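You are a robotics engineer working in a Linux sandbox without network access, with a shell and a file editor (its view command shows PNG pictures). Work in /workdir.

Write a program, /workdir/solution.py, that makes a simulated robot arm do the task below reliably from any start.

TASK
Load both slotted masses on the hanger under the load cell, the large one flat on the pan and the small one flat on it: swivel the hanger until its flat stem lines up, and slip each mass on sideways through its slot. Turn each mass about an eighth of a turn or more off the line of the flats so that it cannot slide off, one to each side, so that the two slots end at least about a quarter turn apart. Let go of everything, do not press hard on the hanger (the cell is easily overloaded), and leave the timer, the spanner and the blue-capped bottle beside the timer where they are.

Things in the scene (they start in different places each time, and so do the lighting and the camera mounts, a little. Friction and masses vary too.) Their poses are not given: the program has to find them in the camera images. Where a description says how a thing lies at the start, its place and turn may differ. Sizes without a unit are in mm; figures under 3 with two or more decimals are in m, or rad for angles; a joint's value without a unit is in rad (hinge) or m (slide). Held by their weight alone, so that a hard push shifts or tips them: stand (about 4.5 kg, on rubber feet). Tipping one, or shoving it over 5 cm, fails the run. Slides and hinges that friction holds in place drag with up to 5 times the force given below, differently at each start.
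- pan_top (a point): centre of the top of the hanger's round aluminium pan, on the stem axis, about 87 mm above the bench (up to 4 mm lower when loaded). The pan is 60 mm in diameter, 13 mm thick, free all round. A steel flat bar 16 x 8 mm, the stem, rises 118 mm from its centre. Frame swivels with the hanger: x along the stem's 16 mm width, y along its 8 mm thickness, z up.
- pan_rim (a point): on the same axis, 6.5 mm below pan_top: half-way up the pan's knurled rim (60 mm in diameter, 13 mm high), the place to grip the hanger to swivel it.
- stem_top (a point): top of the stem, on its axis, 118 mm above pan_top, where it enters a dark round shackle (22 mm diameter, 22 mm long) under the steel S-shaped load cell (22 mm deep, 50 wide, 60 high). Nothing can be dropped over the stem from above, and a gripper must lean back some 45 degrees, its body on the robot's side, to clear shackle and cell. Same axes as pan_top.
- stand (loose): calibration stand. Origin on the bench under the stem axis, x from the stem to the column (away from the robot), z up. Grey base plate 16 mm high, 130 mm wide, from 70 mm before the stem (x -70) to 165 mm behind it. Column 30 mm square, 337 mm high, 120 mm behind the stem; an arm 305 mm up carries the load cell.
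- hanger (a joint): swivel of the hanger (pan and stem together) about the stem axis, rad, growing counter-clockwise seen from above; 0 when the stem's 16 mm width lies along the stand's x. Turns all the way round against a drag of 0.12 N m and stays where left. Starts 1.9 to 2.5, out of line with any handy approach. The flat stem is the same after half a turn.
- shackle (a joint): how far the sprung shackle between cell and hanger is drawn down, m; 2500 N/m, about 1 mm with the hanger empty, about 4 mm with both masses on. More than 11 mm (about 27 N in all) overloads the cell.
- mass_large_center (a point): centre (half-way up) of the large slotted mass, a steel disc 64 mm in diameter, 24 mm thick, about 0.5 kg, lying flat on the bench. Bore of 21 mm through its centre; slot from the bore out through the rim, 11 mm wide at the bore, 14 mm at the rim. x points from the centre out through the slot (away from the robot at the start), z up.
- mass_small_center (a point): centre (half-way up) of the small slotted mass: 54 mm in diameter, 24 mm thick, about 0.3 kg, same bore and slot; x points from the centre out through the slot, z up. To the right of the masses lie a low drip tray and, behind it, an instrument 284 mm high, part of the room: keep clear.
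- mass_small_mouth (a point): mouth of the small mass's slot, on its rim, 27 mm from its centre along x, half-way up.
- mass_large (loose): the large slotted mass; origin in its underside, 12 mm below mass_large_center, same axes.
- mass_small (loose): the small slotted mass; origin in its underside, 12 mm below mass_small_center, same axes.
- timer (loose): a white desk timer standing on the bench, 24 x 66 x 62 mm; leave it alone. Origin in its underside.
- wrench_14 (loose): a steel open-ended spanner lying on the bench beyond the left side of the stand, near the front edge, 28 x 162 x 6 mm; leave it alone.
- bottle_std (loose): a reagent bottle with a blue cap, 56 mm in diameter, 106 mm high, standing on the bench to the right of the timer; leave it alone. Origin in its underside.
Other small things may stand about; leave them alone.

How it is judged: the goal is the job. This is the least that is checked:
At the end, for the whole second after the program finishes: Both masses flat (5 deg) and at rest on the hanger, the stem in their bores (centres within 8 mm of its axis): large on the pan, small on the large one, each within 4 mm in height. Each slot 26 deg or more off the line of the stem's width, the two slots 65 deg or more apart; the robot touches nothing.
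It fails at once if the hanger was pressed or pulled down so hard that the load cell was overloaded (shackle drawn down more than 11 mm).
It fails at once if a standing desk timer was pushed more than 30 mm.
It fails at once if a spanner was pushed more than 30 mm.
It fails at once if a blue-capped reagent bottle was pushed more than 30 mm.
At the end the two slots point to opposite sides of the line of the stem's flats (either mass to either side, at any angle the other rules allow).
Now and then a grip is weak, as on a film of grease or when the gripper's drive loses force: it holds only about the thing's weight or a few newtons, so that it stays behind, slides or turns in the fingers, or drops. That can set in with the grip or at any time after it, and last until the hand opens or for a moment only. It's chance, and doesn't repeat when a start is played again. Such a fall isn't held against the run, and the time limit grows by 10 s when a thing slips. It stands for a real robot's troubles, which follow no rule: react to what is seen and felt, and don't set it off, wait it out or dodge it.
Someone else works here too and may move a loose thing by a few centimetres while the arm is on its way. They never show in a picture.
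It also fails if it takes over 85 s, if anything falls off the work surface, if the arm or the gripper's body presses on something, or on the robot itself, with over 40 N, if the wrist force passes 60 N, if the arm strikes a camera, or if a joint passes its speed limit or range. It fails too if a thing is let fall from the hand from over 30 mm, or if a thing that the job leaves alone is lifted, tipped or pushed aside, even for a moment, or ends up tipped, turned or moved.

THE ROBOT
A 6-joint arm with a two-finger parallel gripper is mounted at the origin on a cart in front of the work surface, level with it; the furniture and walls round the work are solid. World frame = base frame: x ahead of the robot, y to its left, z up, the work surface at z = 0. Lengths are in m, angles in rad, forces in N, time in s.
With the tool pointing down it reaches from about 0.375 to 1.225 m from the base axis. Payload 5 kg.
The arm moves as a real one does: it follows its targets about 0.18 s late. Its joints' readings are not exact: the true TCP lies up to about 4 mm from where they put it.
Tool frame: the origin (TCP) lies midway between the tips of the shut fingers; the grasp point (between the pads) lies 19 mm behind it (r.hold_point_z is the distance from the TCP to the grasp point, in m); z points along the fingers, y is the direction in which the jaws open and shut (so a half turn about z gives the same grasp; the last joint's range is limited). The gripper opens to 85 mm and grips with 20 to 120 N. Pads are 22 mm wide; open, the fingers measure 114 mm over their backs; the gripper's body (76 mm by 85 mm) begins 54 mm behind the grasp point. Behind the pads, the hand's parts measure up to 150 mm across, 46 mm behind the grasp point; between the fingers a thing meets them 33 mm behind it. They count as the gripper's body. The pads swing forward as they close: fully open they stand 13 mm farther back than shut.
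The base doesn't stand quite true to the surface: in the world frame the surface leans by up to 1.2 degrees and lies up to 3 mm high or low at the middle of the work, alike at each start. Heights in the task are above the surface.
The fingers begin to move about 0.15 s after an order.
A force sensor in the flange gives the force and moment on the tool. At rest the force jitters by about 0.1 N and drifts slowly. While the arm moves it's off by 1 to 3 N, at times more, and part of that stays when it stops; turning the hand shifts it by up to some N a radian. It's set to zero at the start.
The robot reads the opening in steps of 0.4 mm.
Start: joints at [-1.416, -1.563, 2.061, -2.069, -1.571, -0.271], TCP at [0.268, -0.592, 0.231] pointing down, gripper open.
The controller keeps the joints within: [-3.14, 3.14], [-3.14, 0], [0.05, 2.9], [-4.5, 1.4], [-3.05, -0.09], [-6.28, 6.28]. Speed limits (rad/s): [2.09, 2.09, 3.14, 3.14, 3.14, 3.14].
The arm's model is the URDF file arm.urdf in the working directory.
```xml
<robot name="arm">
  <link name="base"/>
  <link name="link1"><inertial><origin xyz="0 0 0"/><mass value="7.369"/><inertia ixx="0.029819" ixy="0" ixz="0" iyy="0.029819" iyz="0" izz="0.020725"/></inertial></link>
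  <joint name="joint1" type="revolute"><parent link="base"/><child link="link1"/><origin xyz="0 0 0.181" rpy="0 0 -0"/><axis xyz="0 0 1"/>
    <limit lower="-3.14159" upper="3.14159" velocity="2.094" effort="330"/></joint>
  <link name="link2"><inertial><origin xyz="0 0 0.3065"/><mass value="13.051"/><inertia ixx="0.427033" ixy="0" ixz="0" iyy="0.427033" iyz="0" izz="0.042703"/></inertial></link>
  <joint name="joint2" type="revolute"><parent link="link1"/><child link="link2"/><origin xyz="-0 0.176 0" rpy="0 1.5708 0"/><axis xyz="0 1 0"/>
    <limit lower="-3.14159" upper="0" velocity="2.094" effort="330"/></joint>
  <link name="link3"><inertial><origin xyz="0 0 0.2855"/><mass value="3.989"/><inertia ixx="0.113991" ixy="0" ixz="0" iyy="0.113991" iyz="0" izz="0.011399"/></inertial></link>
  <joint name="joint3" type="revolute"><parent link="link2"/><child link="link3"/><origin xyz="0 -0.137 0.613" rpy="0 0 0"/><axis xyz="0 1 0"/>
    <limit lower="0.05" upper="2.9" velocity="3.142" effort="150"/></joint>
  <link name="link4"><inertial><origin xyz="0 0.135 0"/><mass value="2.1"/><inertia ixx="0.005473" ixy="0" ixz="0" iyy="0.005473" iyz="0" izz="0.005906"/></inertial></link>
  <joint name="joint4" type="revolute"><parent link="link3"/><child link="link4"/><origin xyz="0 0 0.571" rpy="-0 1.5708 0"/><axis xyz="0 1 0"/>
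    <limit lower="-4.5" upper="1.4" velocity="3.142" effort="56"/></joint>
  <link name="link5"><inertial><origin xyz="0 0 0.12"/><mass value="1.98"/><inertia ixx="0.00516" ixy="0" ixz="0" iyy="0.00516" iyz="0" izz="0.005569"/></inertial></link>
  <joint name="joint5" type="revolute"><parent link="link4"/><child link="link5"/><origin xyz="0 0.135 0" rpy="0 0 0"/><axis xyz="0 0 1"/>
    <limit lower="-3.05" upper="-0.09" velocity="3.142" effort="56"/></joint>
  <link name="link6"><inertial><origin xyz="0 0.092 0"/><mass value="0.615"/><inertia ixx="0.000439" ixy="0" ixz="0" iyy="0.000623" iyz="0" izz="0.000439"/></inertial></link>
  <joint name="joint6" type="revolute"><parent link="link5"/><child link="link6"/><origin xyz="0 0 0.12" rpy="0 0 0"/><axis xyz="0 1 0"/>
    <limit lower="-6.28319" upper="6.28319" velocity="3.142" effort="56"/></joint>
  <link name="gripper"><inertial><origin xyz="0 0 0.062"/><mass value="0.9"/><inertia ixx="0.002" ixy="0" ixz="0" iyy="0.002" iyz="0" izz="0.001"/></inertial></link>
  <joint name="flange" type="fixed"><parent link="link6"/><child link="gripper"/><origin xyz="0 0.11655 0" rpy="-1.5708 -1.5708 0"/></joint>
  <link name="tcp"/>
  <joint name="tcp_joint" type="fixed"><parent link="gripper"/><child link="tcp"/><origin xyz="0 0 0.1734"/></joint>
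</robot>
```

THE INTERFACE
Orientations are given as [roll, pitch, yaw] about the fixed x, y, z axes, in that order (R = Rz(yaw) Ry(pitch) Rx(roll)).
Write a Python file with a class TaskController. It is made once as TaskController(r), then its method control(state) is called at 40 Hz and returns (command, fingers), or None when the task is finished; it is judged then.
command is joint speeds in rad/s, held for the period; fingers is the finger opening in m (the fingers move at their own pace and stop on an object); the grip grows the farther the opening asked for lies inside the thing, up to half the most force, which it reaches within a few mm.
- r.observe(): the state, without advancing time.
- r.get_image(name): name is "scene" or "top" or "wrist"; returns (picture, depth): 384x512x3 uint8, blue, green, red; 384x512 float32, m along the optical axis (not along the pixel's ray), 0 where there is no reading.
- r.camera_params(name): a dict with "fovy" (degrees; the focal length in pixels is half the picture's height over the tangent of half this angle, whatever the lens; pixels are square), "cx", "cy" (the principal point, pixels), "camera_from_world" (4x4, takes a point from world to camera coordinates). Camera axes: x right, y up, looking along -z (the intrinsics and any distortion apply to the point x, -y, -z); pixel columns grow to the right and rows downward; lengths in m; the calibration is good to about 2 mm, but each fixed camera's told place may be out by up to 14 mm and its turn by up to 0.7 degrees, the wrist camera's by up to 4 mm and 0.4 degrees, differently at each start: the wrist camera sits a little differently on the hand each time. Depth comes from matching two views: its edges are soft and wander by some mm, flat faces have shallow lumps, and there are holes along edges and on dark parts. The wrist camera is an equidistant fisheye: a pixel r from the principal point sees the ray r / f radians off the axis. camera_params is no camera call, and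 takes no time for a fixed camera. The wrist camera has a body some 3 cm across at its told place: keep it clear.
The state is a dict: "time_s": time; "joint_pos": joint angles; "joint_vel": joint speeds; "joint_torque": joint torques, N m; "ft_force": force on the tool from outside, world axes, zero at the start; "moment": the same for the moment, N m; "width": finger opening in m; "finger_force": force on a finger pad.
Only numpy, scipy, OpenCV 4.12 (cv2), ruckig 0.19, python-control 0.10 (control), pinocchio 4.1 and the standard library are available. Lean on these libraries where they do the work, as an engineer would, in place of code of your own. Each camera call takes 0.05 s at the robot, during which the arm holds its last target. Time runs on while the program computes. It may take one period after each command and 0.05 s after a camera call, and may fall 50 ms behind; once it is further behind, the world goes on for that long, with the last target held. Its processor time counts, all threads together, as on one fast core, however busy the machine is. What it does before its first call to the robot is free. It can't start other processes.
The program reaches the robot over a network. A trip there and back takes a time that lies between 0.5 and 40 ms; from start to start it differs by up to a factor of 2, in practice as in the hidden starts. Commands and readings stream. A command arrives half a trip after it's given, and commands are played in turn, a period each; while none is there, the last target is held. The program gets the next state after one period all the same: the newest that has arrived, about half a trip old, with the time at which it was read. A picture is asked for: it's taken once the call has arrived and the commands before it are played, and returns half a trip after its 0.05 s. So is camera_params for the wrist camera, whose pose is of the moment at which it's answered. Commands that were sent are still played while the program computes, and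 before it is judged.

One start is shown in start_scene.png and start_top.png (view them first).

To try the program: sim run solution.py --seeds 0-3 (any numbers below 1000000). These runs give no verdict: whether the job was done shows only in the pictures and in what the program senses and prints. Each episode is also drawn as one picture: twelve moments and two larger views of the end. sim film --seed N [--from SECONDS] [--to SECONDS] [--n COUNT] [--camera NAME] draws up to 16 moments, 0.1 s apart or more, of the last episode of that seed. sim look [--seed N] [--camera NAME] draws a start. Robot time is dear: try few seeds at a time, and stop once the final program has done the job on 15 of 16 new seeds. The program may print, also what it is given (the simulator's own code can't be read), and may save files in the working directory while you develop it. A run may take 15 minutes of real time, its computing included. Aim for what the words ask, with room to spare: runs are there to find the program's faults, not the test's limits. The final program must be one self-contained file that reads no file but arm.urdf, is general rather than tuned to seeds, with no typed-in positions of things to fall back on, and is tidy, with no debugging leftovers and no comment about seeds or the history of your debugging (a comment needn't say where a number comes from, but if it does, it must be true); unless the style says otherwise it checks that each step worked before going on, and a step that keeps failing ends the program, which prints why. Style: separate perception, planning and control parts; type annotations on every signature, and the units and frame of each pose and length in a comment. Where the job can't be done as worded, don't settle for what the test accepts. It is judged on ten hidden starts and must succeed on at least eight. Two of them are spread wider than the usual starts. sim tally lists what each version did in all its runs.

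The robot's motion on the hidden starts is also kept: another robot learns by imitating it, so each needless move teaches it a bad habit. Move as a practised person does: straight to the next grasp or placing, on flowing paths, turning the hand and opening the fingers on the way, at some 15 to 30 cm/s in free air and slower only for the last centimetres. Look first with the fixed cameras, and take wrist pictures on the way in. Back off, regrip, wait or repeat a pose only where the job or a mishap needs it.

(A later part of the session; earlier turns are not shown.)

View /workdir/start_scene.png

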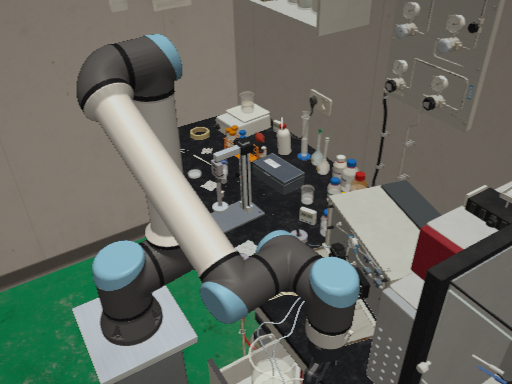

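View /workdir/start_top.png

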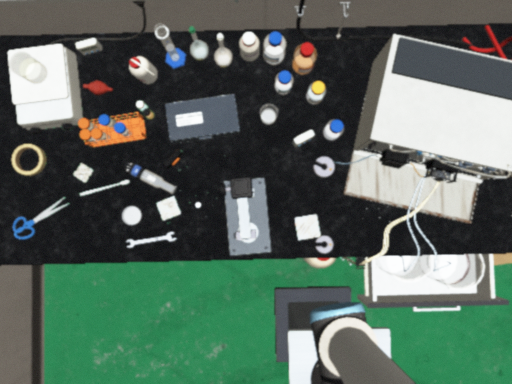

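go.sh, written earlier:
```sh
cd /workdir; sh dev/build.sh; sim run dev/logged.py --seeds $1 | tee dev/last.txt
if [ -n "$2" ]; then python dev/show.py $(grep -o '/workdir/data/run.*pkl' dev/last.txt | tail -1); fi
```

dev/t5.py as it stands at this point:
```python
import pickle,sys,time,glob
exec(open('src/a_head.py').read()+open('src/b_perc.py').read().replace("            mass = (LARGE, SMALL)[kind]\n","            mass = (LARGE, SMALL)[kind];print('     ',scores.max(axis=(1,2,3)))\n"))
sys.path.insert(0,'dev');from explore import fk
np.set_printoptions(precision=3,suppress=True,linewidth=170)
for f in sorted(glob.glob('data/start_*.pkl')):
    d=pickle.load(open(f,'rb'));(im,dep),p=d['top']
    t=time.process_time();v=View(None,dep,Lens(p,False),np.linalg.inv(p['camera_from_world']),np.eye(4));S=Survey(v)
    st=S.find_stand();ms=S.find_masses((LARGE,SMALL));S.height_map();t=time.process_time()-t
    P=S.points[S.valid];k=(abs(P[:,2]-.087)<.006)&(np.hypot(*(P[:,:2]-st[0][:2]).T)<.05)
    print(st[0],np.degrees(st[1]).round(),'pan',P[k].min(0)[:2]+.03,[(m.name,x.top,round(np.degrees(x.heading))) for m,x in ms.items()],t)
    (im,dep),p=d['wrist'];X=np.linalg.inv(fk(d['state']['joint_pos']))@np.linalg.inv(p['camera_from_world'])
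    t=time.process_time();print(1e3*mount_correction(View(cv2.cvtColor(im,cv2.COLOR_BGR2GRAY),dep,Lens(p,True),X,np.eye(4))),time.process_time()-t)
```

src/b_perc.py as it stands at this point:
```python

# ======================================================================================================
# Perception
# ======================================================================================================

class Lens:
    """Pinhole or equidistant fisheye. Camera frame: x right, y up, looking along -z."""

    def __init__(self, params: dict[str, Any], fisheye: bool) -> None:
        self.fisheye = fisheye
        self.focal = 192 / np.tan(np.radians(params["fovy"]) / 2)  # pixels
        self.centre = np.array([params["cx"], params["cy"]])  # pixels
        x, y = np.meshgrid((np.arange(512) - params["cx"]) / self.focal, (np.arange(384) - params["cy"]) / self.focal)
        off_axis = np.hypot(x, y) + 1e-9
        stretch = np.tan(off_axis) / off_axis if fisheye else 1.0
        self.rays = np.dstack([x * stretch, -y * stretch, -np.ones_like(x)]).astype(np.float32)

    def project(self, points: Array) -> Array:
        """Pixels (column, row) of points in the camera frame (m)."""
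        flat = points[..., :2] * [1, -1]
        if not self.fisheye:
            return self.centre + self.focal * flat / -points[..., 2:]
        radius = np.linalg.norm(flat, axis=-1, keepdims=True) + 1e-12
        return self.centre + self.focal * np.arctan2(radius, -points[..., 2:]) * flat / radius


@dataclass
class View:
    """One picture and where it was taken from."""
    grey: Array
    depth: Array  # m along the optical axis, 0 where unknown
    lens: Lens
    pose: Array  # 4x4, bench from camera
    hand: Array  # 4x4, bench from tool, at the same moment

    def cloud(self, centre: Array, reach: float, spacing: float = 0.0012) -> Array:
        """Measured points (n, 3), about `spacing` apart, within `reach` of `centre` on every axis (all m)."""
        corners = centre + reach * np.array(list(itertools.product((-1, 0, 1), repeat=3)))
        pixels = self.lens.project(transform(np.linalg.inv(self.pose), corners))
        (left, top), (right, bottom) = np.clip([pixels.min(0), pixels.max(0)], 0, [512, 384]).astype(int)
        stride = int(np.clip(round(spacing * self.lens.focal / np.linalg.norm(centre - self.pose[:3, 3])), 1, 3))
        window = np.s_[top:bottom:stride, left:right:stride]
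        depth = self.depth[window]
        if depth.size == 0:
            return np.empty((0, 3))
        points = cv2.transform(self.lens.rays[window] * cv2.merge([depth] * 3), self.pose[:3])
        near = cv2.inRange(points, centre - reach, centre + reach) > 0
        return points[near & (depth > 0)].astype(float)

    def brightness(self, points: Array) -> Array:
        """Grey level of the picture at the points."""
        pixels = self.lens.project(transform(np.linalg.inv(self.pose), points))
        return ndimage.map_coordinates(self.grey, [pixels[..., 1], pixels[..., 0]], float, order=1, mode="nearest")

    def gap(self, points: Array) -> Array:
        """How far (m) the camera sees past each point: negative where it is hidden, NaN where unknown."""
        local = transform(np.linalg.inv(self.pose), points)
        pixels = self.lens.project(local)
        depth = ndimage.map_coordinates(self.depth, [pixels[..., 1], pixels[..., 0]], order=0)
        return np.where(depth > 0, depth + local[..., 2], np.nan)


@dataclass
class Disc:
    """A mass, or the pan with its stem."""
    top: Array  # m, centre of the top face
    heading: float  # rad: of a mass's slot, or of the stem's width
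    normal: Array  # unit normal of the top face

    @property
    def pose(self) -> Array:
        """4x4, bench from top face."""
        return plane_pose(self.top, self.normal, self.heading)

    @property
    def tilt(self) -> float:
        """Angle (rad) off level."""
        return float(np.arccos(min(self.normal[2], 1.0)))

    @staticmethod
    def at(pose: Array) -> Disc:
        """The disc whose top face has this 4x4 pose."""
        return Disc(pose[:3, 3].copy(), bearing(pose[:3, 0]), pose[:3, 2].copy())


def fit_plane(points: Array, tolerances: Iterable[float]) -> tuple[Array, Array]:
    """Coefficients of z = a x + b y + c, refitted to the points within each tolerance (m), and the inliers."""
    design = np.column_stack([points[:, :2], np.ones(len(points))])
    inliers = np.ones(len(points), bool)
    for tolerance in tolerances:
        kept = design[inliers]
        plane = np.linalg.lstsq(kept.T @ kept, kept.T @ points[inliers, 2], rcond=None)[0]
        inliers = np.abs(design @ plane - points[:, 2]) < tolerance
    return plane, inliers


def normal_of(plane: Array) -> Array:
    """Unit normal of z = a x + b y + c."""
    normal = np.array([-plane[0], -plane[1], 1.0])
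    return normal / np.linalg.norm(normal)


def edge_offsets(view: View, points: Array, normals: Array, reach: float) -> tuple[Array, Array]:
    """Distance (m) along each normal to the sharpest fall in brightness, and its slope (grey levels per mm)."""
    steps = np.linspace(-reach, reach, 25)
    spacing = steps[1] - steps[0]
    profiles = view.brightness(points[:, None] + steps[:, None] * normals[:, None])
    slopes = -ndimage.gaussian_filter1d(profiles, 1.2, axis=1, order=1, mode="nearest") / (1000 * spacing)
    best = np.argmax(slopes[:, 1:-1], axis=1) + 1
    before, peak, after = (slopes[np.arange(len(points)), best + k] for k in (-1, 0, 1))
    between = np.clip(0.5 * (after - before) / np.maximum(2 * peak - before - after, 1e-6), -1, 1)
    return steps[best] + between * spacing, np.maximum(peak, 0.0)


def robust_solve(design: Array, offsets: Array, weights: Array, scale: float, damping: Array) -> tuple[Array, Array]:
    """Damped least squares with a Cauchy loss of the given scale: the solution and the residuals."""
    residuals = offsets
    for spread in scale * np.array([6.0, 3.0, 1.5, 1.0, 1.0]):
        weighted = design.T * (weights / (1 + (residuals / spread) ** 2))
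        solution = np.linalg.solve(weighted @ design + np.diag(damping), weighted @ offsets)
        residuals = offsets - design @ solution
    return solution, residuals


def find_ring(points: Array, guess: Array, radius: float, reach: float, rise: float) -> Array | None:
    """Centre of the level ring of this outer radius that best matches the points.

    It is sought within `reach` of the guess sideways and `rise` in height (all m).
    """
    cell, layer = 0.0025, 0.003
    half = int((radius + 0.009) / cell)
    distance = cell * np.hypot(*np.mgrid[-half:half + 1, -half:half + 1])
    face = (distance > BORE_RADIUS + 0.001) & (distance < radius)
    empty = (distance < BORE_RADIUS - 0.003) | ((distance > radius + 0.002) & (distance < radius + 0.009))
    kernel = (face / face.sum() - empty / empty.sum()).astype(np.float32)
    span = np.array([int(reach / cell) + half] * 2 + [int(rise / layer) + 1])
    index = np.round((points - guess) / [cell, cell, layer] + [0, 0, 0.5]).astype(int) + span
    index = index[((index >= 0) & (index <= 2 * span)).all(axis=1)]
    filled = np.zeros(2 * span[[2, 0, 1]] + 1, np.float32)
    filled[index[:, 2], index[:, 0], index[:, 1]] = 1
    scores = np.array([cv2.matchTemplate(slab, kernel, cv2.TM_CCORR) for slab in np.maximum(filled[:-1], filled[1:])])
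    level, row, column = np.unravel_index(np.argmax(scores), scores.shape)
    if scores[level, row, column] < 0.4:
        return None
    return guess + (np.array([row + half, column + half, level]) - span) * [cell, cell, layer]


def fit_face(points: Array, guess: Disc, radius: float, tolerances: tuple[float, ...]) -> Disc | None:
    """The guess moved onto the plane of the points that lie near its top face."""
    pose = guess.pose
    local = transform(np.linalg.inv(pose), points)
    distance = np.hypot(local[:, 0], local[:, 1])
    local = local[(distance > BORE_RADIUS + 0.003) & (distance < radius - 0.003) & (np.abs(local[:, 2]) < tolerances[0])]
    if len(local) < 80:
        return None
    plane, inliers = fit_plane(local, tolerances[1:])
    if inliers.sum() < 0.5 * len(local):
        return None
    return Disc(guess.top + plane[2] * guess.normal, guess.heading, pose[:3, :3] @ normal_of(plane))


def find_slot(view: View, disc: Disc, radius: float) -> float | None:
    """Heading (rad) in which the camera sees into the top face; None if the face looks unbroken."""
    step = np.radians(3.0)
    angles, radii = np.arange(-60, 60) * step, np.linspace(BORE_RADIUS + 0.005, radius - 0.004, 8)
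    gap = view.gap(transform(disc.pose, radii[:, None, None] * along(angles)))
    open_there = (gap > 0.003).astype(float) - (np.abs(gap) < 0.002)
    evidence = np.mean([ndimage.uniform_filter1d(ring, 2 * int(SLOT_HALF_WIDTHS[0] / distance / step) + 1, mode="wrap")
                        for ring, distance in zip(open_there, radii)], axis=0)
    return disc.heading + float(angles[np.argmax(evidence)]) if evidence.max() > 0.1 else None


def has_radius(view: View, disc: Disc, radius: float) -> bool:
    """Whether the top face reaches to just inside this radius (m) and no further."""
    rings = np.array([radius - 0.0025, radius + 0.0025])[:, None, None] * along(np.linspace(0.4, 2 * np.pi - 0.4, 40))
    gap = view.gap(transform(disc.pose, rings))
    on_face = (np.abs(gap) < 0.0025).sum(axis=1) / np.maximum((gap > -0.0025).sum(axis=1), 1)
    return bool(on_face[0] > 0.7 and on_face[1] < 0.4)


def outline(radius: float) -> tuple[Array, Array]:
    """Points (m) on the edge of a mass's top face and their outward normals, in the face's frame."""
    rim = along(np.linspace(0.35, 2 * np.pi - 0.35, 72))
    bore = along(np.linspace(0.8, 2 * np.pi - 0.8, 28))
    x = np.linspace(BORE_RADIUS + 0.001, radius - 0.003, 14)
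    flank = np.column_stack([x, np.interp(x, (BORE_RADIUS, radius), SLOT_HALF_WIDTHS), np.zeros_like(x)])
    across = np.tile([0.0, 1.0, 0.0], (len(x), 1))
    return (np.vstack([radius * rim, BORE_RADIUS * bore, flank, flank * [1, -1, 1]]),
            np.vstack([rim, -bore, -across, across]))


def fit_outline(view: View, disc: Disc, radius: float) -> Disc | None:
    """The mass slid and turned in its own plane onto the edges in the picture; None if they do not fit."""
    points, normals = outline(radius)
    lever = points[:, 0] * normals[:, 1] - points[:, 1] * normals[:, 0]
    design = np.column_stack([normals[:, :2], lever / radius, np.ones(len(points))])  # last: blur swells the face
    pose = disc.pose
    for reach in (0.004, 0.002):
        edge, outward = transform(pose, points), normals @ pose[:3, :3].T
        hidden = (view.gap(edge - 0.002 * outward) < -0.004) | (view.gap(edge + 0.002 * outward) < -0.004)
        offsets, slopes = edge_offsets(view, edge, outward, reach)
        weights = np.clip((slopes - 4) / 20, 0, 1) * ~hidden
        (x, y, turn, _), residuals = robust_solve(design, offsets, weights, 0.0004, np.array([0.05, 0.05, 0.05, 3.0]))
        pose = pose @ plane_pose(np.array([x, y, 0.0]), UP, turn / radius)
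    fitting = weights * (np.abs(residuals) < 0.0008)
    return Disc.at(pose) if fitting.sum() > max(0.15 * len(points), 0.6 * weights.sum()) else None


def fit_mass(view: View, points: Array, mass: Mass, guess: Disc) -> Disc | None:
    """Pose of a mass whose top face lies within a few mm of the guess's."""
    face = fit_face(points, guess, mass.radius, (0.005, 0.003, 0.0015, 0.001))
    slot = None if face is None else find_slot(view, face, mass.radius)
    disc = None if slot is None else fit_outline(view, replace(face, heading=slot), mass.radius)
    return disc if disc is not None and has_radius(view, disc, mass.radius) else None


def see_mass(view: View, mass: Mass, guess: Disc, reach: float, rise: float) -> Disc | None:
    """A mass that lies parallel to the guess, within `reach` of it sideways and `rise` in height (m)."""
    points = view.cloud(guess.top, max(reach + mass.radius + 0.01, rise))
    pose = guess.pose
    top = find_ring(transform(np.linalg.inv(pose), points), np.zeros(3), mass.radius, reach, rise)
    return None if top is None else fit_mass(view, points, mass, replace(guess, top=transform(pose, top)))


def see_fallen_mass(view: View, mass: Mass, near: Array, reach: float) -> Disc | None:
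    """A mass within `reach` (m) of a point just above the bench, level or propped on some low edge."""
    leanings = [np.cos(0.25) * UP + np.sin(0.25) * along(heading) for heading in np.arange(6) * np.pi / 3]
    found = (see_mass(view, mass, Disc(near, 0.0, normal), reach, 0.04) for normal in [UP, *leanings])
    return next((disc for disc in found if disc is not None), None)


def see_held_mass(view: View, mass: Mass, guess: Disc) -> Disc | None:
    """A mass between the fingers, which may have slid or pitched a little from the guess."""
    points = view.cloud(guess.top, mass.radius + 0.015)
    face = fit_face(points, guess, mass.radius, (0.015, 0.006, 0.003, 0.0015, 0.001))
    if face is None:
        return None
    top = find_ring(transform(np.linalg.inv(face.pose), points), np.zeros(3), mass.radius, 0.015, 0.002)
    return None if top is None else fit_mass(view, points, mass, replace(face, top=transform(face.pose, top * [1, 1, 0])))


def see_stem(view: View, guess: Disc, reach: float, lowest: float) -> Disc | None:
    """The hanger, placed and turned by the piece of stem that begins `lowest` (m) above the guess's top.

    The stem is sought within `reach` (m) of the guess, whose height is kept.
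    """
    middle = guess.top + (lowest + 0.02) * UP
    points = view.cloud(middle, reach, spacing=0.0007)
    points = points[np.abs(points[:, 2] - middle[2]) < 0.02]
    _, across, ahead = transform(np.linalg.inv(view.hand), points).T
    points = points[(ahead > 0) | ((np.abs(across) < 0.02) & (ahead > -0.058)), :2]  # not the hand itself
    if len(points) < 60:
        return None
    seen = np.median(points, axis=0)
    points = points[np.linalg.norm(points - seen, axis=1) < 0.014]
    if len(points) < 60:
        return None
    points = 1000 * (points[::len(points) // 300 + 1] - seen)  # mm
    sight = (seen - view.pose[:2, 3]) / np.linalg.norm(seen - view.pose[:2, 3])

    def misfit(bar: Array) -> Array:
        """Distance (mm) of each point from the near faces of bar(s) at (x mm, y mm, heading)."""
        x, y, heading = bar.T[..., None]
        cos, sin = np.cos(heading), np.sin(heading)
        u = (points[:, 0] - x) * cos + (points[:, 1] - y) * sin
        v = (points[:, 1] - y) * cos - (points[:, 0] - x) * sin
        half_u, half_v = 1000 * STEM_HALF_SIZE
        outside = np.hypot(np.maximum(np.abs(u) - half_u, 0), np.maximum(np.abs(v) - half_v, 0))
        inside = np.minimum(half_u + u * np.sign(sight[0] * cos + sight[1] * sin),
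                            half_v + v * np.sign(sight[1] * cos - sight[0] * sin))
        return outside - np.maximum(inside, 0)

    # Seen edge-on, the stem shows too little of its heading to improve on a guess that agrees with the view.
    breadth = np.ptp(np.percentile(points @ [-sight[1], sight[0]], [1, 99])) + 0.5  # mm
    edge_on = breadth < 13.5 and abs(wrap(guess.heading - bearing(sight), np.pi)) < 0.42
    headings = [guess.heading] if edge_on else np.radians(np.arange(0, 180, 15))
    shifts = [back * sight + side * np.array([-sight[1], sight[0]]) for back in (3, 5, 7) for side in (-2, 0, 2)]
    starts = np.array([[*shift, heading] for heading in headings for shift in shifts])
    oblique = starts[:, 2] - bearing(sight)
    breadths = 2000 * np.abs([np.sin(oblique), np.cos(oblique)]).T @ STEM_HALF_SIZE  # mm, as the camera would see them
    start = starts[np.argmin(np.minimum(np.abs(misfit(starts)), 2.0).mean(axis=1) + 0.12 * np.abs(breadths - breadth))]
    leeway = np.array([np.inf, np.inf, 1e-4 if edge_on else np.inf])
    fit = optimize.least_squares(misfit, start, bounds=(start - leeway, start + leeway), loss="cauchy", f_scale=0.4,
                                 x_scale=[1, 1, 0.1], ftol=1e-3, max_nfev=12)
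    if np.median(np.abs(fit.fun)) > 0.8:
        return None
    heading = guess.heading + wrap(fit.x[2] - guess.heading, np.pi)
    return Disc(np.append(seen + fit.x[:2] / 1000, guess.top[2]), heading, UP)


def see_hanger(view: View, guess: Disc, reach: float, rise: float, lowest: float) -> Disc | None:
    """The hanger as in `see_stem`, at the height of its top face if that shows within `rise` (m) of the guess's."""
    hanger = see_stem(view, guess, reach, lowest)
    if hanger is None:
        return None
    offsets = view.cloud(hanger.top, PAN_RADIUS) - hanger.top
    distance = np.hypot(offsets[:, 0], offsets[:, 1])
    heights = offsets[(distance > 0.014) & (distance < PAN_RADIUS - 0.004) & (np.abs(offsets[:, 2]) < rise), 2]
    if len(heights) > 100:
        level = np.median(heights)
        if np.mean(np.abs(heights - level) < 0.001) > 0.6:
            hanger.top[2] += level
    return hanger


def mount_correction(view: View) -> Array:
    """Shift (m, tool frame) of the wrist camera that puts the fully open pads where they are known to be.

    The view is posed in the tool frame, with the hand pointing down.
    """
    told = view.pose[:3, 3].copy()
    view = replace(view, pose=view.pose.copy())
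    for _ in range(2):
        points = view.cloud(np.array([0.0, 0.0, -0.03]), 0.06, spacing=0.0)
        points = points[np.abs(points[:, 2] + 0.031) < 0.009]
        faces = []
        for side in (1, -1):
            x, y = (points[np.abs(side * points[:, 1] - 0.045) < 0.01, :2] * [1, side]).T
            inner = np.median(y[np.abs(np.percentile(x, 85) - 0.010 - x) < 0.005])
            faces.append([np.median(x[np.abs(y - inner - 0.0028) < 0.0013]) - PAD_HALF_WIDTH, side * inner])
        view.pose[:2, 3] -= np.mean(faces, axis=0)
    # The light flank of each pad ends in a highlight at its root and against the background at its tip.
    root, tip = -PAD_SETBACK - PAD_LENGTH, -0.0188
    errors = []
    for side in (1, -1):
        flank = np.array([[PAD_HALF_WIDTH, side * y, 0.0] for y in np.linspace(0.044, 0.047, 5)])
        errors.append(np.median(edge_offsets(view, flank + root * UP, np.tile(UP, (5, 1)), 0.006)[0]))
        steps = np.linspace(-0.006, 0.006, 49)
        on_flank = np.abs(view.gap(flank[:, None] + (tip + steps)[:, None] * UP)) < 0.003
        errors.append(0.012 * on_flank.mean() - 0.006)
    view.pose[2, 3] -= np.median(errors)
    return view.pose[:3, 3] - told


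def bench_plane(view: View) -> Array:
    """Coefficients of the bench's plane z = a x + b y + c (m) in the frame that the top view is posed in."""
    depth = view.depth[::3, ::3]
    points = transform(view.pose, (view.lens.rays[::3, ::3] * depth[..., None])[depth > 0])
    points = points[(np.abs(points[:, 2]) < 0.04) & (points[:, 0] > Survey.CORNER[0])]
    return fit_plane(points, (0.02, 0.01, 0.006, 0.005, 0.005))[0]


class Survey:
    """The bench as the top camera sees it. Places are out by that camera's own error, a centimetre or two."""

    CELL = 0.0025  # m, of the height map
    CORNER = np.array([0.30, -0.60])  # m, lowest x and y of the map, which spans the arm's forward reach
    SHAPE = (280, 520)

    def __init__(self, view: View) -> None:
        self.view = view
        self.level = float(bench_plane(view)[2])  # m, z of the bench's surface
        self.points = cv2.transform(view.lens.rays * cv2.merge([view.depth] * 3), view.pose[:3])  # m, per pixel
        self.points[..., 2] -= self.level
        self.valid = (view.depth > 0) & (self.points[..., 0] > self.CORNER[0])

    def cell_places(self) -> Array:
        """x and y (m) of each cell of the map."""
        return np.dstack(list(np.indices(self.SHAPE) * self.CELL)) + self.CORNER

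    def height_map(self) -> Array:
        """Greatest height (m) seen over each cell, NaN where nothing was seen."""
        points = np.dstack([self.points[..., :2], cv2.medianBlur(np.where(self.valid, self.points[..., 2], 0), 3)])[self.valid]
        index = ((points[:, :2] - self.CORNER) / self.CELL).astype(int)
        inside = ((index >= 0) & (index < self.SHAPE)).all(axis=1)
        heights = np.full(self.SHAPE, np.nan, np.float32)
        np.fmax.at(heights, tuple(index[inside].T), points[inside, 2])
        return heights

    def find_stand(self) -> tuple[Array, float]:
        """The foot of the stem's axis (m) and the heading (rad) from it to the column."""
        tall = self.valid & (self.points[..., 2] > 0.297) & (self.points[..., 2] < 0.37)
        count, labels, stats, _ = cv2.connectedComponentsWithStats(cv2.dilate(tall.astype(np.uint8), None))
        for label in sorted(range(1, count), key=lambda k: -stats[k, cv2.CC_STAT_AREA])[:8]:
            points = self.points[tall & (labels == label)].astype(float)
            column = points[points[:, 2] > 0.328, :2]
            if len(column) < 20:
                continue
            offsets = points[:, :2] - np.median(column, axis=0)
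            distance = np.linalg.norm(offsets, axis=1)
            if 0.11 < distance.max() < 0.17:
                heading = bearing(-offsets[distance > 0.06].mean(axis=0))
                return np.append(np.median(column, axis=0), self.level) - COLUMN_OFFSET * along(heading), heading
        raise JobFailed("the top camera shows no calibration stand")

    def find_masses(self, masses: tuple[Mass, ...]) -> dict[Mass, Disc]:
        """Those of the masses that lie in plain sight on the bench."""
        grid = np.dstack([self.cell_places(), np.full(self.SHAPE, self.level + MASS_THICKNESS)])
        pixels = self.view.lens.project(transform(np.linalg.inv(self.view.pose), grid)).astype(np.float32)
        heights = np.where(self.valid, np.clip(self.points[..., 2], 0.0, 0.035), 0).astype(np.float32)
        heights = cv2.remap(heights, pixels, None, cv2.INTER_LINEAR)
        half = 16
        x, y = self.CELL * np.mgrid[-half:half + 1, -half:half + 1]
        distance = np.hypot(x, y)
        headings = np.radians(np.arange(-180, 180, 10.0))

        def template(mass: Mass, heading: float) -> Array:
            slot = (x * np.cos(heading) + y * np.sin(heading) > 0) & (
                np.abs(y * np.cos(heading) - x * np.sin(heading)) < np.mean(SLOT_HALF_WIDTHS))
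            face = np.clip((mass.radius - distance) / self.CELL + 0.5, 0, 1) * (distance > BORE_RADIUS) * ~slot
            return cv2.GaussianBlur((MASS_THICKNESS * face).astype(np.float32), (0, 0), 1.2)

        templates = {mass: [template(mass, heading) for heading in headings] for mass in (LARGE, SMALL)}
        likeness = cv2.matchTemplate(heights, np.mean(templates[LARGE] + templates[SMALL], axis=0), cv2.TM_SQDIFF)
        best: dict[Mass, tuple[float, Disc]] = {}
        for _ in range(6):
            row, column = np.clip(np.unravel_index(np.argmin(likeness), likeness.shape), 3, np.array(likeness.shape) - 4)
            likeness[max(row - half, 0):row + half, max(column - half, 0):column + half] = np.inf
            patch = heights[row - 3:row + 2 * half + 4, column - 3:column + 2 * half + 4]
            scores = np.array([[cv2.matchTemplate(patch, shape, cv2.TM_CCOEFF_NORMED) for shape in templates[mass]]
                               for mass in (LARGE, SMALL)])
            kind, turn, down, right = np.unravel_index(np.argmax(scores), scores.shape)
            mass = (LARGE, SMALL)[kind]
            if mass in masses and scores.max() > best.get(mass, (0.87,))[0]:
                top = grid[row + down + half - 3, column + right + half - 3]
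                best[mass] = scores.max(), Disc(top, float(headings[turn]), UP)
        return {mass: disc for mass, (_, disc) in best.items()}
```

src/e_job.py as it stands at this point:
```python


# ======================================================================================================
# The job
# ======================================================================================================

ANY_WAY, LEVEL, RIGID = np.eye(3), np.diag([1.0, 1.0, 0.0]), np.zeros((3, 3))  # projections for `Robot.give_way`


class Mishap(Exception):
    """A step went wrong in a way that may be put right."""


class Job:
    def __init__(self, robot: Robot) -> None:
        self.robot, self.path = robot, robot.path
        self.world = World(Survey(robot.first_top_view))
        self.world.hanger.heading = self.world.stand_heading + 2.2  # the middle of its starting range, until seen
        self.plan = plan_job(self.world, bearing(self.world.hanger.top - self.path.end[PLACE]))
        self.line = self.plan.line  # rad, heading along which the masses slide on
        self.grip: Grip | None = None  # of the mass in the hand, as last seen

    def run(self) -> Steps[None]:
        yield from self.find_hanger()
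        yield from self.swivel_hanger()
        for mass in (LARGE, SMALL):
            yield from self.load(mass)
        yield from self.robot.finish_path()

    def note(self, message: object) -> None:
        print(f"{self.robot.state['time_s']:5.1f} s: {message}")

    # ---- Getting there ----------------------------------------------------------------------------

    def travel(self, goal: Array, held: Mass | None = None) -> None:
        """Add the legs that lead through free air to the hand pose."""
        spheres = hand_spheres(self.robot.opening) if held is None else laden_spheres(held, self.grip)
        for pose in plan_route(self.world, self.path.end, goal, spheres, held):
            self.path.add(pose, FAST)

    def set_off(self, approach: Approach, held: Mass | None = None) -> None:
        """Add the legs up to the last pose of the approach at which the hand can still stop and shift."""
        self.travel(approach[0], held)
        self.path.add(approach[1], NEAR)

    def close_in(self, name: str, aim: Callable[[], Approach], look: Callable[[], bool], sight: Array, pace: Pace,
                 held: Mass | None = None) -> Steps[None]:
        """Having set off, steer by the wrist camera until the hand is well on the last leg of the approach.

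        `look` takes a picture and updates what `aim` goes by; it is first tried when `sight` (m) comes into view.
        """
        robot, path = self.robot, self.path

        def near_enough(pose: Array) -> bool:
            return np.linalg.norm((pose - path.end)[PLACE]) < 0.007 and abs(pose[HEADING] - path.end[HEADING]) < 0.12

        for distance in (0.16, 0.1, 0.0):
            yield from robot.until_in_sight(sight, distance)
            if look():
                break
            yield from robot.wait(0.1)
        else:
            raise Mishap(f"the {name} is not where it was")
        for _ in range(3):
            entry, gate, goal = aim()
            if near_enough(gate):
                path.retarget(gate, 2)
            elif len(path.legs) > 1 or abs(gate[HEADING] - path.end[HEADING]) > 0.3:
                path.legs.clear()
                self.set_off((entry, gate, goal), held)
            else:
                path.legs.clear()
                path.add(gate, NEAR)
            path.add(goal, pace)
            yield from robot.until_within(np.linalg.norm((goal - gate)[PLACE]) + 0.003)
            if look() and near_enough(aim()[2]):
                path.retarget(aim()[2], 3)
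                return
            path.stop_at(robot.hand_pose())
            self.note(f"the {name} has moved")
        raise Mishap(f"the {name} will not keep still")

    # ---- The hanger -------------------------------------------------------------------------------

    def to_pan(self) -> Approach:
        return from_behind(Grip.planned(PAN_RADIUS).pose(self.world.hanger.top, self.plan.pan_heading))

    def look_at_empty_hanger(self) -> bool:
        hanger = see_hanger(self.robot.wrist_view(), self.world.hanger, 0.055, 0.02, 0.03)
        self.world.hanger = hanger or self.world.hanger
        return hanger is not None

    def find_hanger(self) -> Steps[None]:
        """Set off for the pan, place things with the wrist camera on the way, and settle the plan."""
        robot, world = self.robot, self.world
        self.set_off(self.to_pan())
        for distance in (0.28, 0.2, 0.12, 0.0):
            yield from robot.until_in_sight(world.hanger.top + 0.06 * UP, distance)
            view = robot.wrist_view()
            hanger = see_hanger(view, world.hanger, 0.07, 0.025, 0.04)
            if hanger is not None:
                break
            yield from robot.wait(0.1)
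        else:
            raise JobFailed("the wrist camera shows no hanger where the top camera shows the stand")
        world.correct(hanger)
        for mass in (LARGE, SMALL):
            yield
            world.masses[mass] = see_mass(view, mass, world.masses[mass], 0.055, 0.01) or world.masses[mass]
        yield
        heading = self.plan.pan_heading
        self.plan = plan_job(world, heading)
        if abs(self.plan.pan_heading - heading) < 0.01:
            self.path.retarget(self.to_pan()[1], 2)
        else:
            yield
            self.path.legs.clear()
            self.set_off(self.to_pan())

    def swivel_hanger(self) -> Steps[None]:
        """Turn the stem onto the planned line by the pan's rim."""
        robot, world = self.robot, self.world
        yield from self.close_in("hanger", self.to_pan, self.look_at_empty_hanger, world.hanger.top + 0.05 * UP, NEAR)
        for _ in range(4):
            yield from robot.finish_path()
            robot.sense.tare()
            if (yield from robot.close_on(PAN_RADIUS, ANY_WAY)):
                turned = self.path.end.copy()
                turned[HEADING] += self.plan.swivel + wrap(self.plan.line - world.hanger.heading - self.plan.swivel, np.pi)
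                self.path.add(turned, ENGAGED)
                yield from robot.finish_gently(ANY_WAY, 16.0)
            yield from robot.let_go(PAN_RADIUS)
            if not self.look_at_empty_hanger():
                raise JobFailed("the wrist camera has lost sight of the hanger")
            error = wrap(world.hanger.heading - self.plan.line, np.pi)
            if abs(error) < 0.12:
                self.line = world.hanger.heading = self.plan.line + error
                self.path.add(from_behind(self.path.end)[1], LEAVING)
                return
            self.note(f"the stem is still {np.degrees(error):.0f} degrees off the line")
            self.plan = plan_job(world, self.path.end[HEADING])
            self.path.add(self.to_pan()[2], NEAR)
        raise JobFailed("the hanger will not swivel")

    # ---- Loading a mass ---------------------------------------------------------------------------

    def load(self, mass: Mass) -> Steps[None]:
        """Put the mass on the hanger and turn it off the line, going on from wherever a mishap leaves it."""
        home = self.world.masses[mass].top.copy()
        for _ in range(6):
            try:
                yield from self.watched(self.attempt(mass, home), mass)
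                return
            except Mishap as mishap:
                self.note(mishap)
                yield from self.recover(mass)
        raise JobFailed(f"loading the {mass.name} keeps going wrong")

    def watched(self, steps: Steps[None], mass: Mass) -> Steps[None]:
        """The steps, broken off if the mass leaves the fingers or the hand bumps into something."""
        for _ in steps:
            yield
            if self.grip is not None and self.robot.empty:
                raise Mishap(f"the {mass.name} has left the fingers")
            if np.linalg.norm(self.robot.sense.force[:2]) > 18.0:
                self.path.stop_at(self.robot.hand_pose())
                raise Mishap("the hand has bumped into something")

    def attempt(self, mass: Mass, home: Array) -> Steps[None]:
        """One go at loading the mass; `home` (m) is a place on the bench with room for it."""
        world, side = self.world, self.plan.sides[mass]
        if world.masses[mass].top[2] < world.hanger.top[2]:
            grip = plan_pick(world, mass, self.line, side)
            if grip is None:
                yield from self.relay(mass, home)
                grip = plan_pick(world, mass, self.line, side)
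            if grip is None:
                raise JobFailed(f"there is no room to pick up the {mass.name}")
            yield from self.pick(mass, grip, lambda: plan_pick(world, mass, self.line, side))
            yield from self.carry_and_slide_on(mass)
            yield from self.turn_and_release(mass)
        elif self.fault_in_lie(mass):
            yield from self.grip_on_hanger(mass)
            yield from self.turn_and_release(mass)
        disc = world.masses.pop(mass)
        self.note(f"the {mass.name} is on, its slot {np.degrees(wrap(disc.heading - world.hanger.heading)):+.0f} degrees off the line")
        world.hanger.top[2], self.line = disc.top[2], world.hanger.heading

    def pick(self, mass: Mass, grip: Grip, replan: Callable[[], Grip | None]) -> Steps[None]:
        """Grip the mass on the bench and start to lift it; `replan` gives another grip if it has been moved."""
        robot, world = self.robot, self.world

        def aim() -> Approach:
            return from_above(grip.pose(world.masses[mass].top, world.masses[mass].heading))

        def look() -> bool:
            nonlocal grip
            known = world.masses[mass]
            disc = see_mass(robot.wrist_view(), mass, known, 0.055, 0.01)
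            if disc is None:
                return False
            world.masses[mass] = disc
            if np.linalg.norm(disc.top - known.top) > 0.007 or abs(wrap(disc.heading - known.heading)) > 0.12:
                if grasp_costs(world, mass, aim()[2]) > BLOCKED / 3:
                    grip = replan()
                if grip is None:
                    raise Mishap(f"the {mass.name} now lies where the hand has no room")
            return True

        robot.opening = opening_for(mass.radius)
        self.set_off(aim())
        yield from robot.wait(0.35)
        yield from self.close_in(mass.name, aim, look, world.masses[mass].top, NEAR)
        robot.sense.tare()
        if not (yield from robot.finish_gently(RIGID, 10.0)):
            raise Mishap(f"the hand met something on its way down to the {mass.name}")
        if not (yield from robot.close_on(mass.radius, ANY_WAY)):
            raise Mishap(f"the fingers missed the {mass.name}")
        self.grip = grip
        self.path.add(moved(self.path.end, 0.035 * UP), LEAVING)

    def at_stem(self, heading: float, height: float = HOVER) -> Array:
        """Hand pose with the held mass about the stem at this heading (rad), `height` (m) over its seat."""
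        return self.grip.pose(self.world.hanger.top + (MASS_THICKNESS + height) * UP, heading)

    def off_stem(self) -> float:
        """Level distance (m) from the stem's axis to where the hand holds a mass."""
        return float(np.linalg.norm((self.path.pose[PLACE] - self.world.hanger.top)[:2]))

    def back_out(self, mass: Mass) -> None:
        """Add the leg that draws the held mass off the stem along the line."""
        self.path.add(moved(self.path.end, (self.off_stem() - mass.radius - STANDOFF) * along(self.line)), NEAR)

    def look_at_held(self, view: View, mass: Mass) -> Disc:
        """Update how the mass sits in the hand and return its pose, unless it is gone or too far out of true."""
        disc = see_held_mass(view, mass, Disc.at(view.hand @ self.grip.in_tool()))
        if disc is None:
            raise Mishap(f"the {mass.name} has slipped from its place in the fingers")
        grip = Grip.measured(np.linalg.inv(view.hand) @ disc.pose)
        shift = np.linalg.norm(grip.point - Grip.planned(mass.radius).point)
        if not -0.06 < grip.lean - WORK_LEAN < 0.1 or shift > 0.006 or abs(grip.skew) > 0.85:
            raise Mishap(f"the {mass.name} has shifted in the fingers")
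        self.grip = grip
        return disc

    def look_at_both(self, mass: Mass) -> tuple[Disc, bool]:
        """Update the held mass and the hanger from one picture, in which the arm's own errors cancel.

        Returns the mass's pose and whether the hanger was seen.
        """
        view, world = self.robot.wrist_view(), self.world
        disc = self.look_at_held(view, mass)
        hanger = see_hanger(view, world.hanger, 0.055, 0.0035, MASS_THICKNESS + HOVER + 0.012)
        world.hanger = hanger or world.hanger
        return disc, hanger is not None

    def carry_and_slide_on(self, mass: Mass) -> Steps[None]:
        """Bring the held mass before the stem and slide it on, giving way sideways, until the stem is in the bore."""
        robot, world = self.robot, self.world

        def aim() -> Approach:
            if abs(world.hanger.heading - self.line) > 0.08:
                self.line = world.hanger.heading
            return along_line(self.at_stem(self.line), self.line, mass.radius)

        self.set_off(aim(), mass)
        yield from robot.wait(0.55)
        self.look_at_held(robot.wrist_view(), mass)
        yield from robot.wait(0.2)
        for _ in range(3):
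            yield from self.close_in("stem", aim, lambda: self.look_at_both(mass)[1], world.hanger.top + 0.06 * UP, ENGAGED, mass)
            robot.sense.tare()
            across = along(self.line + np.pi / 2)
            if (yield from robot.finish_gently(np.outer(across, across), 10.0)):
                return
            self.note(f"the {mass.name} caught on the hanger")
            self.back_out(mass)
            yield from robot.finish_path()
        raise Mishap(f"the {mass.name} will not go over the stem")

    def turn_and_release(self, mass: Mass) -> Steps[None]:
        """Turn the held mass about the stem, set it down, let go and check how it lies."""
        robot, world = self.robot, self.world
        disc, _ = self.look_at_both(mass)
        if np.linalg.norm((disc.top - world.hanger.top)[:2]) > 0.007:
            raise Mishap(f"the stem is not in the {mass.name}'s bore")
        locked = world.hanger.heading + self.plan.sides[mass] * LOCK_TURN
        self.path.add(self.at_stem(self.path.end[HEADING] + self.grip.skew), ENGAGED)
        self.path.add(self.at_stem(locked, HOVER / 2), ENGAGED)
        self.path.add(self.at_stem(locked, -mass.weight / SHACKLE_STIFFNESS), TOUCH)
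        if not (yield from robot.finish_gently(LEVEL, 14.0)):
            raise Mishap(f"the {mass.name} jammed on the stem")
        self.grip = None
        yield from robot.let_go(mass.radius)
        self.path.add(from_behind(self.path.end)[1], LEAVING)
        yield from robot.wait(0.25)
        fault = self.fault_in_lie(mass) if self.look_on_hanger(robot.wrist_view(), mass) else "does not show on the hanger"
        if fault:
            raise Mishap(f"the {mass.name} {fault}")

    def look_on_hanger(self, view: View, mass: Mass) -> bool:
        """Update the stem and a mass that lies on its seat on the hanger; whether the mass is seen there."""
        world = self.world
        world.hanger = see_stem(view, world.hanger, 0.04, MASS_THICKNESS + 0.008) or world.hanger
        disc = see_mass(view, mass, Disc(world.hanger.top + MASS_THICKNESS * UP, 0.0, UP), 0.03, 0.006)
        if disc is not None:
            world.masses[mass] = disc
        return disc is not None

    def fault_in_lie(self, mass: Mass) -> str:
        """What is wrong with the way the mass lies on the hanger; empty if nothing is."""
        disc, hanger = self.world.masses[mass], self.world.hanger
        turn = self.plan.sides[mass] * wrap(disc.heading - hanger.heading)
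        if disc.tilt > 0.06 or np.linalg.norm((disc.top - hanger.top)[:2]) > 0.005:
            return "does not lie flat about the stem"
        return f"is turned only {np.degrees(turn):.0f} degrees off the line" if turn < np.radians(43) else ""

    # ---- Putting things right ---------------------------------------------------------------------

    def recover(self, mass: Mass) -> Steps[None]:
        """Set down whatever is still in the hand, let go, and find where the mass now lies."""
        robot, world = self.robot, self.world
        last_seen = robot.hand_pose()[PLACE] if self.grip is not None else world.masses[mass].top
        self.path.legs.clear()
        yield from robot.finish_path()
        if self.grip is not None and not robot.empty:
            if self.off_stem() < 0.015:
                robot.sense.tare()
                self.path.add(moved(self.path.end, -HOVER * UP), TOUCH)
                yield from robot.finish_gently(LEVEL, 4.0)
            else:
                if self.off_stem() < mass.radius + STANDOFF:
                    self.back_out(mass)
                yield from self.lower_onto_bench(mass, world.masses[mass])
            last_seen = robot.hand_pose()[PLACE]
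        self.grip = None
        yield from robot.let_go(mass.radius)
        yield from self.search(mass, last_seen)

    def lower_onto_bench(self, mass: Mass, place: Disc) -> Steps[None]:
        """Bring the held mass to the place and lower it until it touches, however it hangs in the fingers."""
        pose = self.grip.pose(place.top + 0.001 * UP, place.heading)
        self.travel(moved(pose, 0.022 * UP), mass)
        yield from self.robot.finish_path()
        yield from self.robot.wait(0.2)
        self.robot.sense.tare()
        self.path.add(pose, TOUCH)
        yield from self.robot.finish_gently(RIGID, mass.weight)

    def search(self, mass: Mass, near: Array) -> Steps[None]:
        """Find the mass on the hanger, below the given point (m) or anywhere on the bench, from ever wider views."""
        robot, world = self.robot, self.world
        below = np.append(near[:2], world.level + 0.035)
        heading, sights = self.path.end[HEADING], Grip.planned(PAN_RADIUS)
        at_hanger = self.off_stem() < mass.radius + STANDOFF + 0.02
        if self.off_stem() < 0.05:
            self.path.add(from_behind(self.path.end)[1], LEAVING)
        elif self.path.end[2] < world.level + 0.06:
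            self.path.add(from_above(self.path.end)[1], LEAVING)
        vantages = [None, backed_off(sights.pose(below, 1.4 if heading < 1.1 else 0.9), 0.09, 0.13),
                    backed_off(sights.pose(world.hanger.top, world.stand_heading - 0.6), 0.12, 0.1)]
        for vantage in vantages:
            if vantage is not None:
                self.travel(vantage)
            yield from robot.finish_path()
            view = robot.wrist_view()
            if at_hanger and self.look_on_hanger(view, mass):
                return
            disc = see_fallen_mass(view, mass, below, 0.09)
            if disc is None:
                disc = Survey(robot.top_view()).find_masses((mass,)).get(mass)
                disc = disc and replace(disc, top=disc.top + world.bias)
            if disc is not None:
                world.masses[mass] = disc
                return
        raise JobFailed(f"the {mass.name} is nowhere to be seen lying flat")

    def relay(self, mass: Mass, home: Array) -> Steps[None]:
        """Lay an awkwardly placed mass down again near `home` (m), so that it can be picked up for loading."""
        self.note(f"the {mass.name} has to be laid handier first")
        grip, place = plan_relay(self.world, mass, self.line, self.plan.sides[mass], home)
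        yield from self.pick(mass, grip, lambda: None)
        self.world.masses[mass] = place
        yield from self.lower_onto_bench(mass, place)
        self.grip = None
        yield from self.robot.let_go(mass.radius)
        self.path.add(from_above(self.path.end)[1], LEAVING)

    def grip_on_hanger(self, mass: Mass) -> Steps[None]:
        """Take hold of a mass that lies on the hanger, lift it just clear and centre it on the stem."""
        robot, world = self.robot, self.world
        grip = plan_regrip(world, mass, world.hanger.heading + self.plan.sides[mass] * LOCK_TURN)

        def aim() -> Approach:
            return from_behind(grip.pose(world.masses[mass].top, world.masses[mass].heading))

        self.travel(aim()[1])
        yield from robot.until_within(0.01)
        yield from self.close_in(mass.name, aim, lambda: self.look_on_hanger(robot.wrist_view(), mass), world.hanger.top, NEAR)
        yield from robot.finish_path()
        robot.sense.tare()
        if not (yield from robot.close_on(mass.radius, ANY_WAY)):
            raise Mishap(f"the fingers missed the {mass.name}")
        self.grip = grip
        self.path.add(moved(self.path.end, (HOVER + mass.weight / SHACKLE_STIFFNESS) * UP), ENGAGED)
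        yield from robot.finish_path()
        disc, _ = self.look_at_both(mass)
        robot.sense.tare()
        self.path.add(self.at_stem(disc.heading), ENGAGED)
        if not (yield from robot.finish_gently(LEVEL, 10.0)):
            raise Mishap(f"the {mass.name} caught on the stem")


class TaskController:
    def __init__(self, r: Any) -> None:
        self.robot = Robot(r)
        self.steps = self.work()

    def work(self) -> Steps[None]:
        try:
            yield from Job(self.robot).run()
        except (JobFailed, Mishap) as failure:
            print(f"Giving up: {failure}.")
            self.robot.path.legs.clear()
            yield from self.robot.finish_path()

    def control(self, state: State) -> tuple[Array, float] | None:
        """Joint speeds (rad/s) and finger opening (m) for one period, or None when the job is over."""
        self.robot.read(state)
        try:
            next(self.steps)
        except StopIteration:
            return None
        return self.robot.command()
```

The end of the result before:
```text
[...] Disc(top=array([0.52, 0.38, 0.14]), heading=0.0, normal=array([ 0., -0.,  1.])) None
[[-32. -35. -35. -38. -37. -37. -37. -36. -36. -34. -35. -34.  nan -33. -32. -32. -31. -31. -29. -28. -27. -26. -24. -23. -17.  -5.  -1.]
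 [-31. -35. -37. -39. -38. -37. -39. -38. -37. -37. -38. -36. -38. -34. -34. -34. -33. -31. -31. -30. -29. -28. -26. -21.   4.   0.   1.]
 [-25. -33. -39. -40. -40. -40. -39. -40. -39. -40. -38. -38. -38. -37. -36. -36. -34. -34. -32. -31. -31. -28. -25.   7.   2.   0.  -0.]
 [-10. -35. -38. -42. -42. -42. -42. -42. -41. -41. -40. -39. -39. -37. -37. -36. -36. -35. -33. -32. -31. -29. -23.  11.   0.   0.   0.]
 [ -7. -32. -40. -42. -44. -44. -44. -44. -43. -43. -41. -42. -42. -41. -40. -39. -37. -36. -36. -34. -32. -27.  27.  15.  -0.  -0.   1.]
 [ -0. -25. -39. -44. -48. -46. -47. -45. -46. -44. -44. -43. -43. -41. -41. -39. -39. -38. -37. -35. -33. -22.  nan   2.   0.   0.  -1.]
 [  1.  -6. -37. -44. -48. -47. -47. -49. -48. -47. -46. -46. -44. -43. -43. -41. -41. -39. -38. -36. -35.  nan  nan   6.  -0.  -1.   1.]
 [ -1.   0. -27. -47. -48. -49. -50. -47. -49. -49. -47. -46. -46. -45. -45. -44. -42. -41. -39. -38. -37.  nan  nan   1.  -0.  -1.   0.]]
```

```bash
cd /workdir; python - <<'E'
s=open('src/b_perc.py').read()
s=s.replace('''def find_slot(view: View, disc: Disc, radius: float) -> float | None:
    """Heading (rad) in which the camera sees into the top face; None if the face looks unbroken."""''','''def find_slot(view: View, disc: Disc, radius: float, may_hide: bool) -> float | None:
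    """Heading (rad) in which the camera sees into the top face; None if the face looks unbroken.

    With `may_hide`, the disc's own heading stands if the slot shows nowhere and the face is hidden there.
    """''')
s=s.replace('''    return disc.heading + float(angles[np.argmax(evidence)]) if evidence.max() > 0.1 else None
''','''    if evidence.max() > 0.1:
        return disc.heading + float(angles[np.argmax(evidence)])
    return disc.heading if may_hide and evidence[len(angles) // 2] > -0.3 else None
''')
s=s.replace("mass: Mass, guess: Disc) -> Disc | None:\n    \"\"\"Pose of a mass whose","mass: Mass, guess: Disc, may_hide: bool) -> Disc | None:\n    \"\"\"Pose of a mass whose")
s=s.replace("find_slot(view, face, mass.radius)","find_slot(view, face, mass.radius, may_hide)")
s=s.replace("replace(guess, top=transform(pose, top)))","replace(guess, top=transform(pose, top)), False)")
s=s.replace('''    return None if top is None else fit_mass(view, points, mass, replace(face, top=transform(face.pose, top * [1, 1, 0])))''','''    if top is None:
        return None
    return fit_mass(view, points, mass, replace(face, top=transform(face.pose, top * [1, 1, 0])), True)''')
open('src/b_perc.py','w').write(s)

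s=open('src/e_job.py').read()
s=s.replace('''        fault = self.fault_in_lie(mass) if self.look_on_hanger(robot.wrist_view(), mass) else "does not show on the hanger"
        if fault:
            raise Mishap(f"the {mass.name} {fault}")
''','''        if not self.look_on_hanger(robot.wrist_view(), mass):
            yield from robot.finish_path()  # from further back the stem hides less of the mass
            if not self.look_on_hanger(robot.wrist_view(), mass):
                raise Mishap(f"the {mass.name} does not show on the hanger")
        if fault := self.fault_in_lie(mass):
            raise Mishap(f"the {mass.name} {fault}")
''')
old=s[s.index("        last_seen = robot.hand_pose()[PLACE] if"):s.index("        if self.grip is not None and not robot.empty")]
s=s.replace(old,'''        last_seen = robot.hand_pose()[PLACE] if self.grip is not None else world.masses[mass].top
        self.path.legs.clear()
        if self.grip is not None and not robot.empty:
            yield from robot.finish_path()
''').replace("            yield from robot.finish_path()\n        if self.grip is not None and not robot.empty:\n","            yield from robot.finish_path()\n")
old=s[s.index("        below = np.append(near[:2]"):s.index("            view = robot.wrist_view()\n            if at_hanger")]
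s=s.replace(old,'''        below = np.append(near[:2], world.level + 0.035)
        heading, sights = self.path.end[HEADING], Grip.planned(PAN_RADIUS)
        off_stem = np.linalg.norm((near - world.hanger.top)[:2])
        if self.off_stem() < 0.05:
            self.path.add(from_behind(self.path.end)[1], LEAVING)
        elif self.path.end[2] < world.level + 0.06:
            self.path.add(from_above(self.path.end)[1], LEAVING)
        first = self.path.end if off_stem < 0.05 else backed_off(sights.pose(below, heading), 0.06, 0.08)
        others = [backed_off(sights.pose(below, world.stand_heading + turn), 0.1, 0.13) for turn in (1.5, 0.9, -0.4)]
        aside = backed_off(sights.pose(world.hanger.top, world.stand_heading - 0.7), 0.12, 0.1)  # out of the top camera's way
        for vantage in (first, *others, aside):
            if reach_cost(vantage) + gap_cost(world.gap(vantage, hand_spheres(robot.opening), mass)) > BLOCKED / 4:
                continue
            self.travel(vantage)
            yield from robot.finish_path()
''')
s=s.replace("if at_hanger and self.look_on_hanger","if off_stem < 0.08 and self.look_on_hanger")
s=s.replace('''            self.set_off(self.to_pan())

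    def swivel''','''            self.set_off(self.to_pan())
        yield from robot.wait(0.1)

    def swivel''')
open('src/e_job.py','w').write(s)
E
sed -n '/def recover/,/def lower_onto/p' src/e_job.py; sh dev/go.sh 6-13
```

```text
    def recover(self, mass: Mass) -> Steps[None]:
        """Set down whatever is still in the hand, let go, and find where the mass now lies."""
        robot, world = self.robot, self.world
        last_seen = robot.hand_pose()[PLACE] if self.grip is not None else world.masses[mass].top
        self.path.legs.clear()
        if self.grip is not None and not robot.empty:
            yield from robot.finish_path()
            if self.off_stem() < 0.015:
                robot.sense.tare()
                self.path.add(moved(self.path.end, -HOVER * UP), TOUCH)
                yield from robot.finish_gently(LEVEL, 4.0)
            else:
                if self.off_stem() < mass.radius + STANDOFF:
                    self.back_out(mass)
                yield from self.lower_onto_bench(mass, world.masses[mass])
            last_seen = robot.hand_pose()[PLACE]
        self.grip = None
        yield from robot.let_go(mass.radius)
        yield from self.search(mass, last_seen)

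    def lower_onto_bench(self, mass: Mass, place: Disc) -> Steps[None]:
seed 6: ran (26.03 s, 0.07 s of it while the program computed)
  peaks (forces smoothed over 0.04 s; joint_speed as a share of its limit): {'wrist_N': 16.53, 'joint_speed': 0.55}
  printed:
    LOG /workdir/data/run_17796.01.pkl
     15.0 s: the large mass is on, its slot +50 degrees off the line
     24.2 s: the small mass is on, its slot -51 degrees off the line
seed 7: ran (25.91 s, 0.07 s of it while the program computed)
  peaks (forces smoothed over 0.04 s; joint_speed as a share of its limit): {'wrist_N': 16.22, 'joint_speed': 0.55}
  printed:
    LOG /workdir/data/run_17795.98.pkl
     15.0 s: the large mass is on, its slot +51 degrees off the line
     24.1 s: the small mass is on, its slot -53 degrees off the line
seed 8: ran (26.07 s, 0.07 s of it while the program computed)
  peaks (forces smoothed over 0.04 s; joint_speed as a share of its limit): {'wrist_N': 22.58, 'joint_speed': 0.55}; upsets: ['mass_large was moved 16 mm at 2.3 s']
  printed:
    LOG /workdir/data/run_17797.19.pkl
     16.6 s: the large mass is on, its slot -52 degrees off the line
     24.2 s: the small mass is on, its slot +53 degrees off the line
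seed 9: ran (24.54 s, 0.07 s of it while the program computed)
  peaks (forces smoothed over 0.04 s; joint_speed as a share of its limit): {'wrist_N': 16.05, 'joint_speed': 0.53}; upsets: ['mass_large was moved 22 mm at 3.1 s']
  printed:
    LOG /workdir/data/run_17796.78.pkl
     15.1 s: the large mass is on, its slot +51 degrees off the line
     22.7 s: the small mass is on, its slot -51 degrees off the line
seed 10: ran (23.07 s, 0.1 s of it while the program computed)
  peaks (forces smoothed over 0.04 s; joint_speed as a share of its limit): {'wrist_N': 13.31, 'joint_speed': 0.54}
  printed:
    LOG /workdir/data/run_17893.30.pkl
     14.2 s: the large mass is on, its slot +53 degrees off the line
     21.2 s: the small mass is on, its slot -52 degrees off the line
seed 11: ran (29.62 s, 0.12 s of it while the program computed)
  peaks (forces smoothed over 0.04 s; joint_speed as a share of its limit): {'wrist_N': 25.67, 'joint_speed': 0.55}
  printed:
    LOG /workdir/data/run_17896.56.pkl
     18.4 s: the large mass is on, its slot +51 degrees off the line
     27.8 s: the small mass is on, its slot -49 degrees off the line
seed 12: ran (26.81 s, 0.17 s of it while the program computed)
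  peaks (forces smoothed over 0.04 s; joint_speed as a share of its limit): {'wrist_N': 17.91, 'joint_speed': 0.55}
  printed:
    LOG /workdir/data/run_17899.93.pkl
     16.1 s: the large mass is on, its slot +52 degrees off the line
     25.0 s: the small mass is on, its slot -51 degrees off the line
seed 13: ran (35.96 s, 0.12 s of it while the program computed)
  peaks (forces smoothed over 0.04 s; joint_speed as a share of its limit): {'wrist_N': 23.16, 'joint_speed': 0.56}; upsets: ['mass_large was moved 32 mm at 1.8 s']
  printed:
    LOG /workdir/data/run_17907.12.pkl
      9.5 s: the large mass now lies where the hand has no room
     10.2 s: the large mass has to be laid handier first
     26.7 s: the large mass is on, its slot +51 degrees off the line
     34.1 s: the small mass is on, its slot -50 degrees off the line
seed 6 drawn, picture: /workdir/pics/film_27_6.png
seed 7 drawn, picture: /workdir/pics/film_27_7.png
seed 8 drawn, picture: /workdir/pics/film_27_8.png
seed 9 drawn, picture: /workdir/pics/film_27_9.png
seed 10 drawn, picture: /workdir/pics/film_27_10.png
seed 11 drawn, picture: /workdir/pics/film_27_11.png
seed 12 drawn, picture: /workdir/pics/film_27_12.png
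seed 13 drawn, picture: /workdir/pics/film_27_13.png
8 run
```

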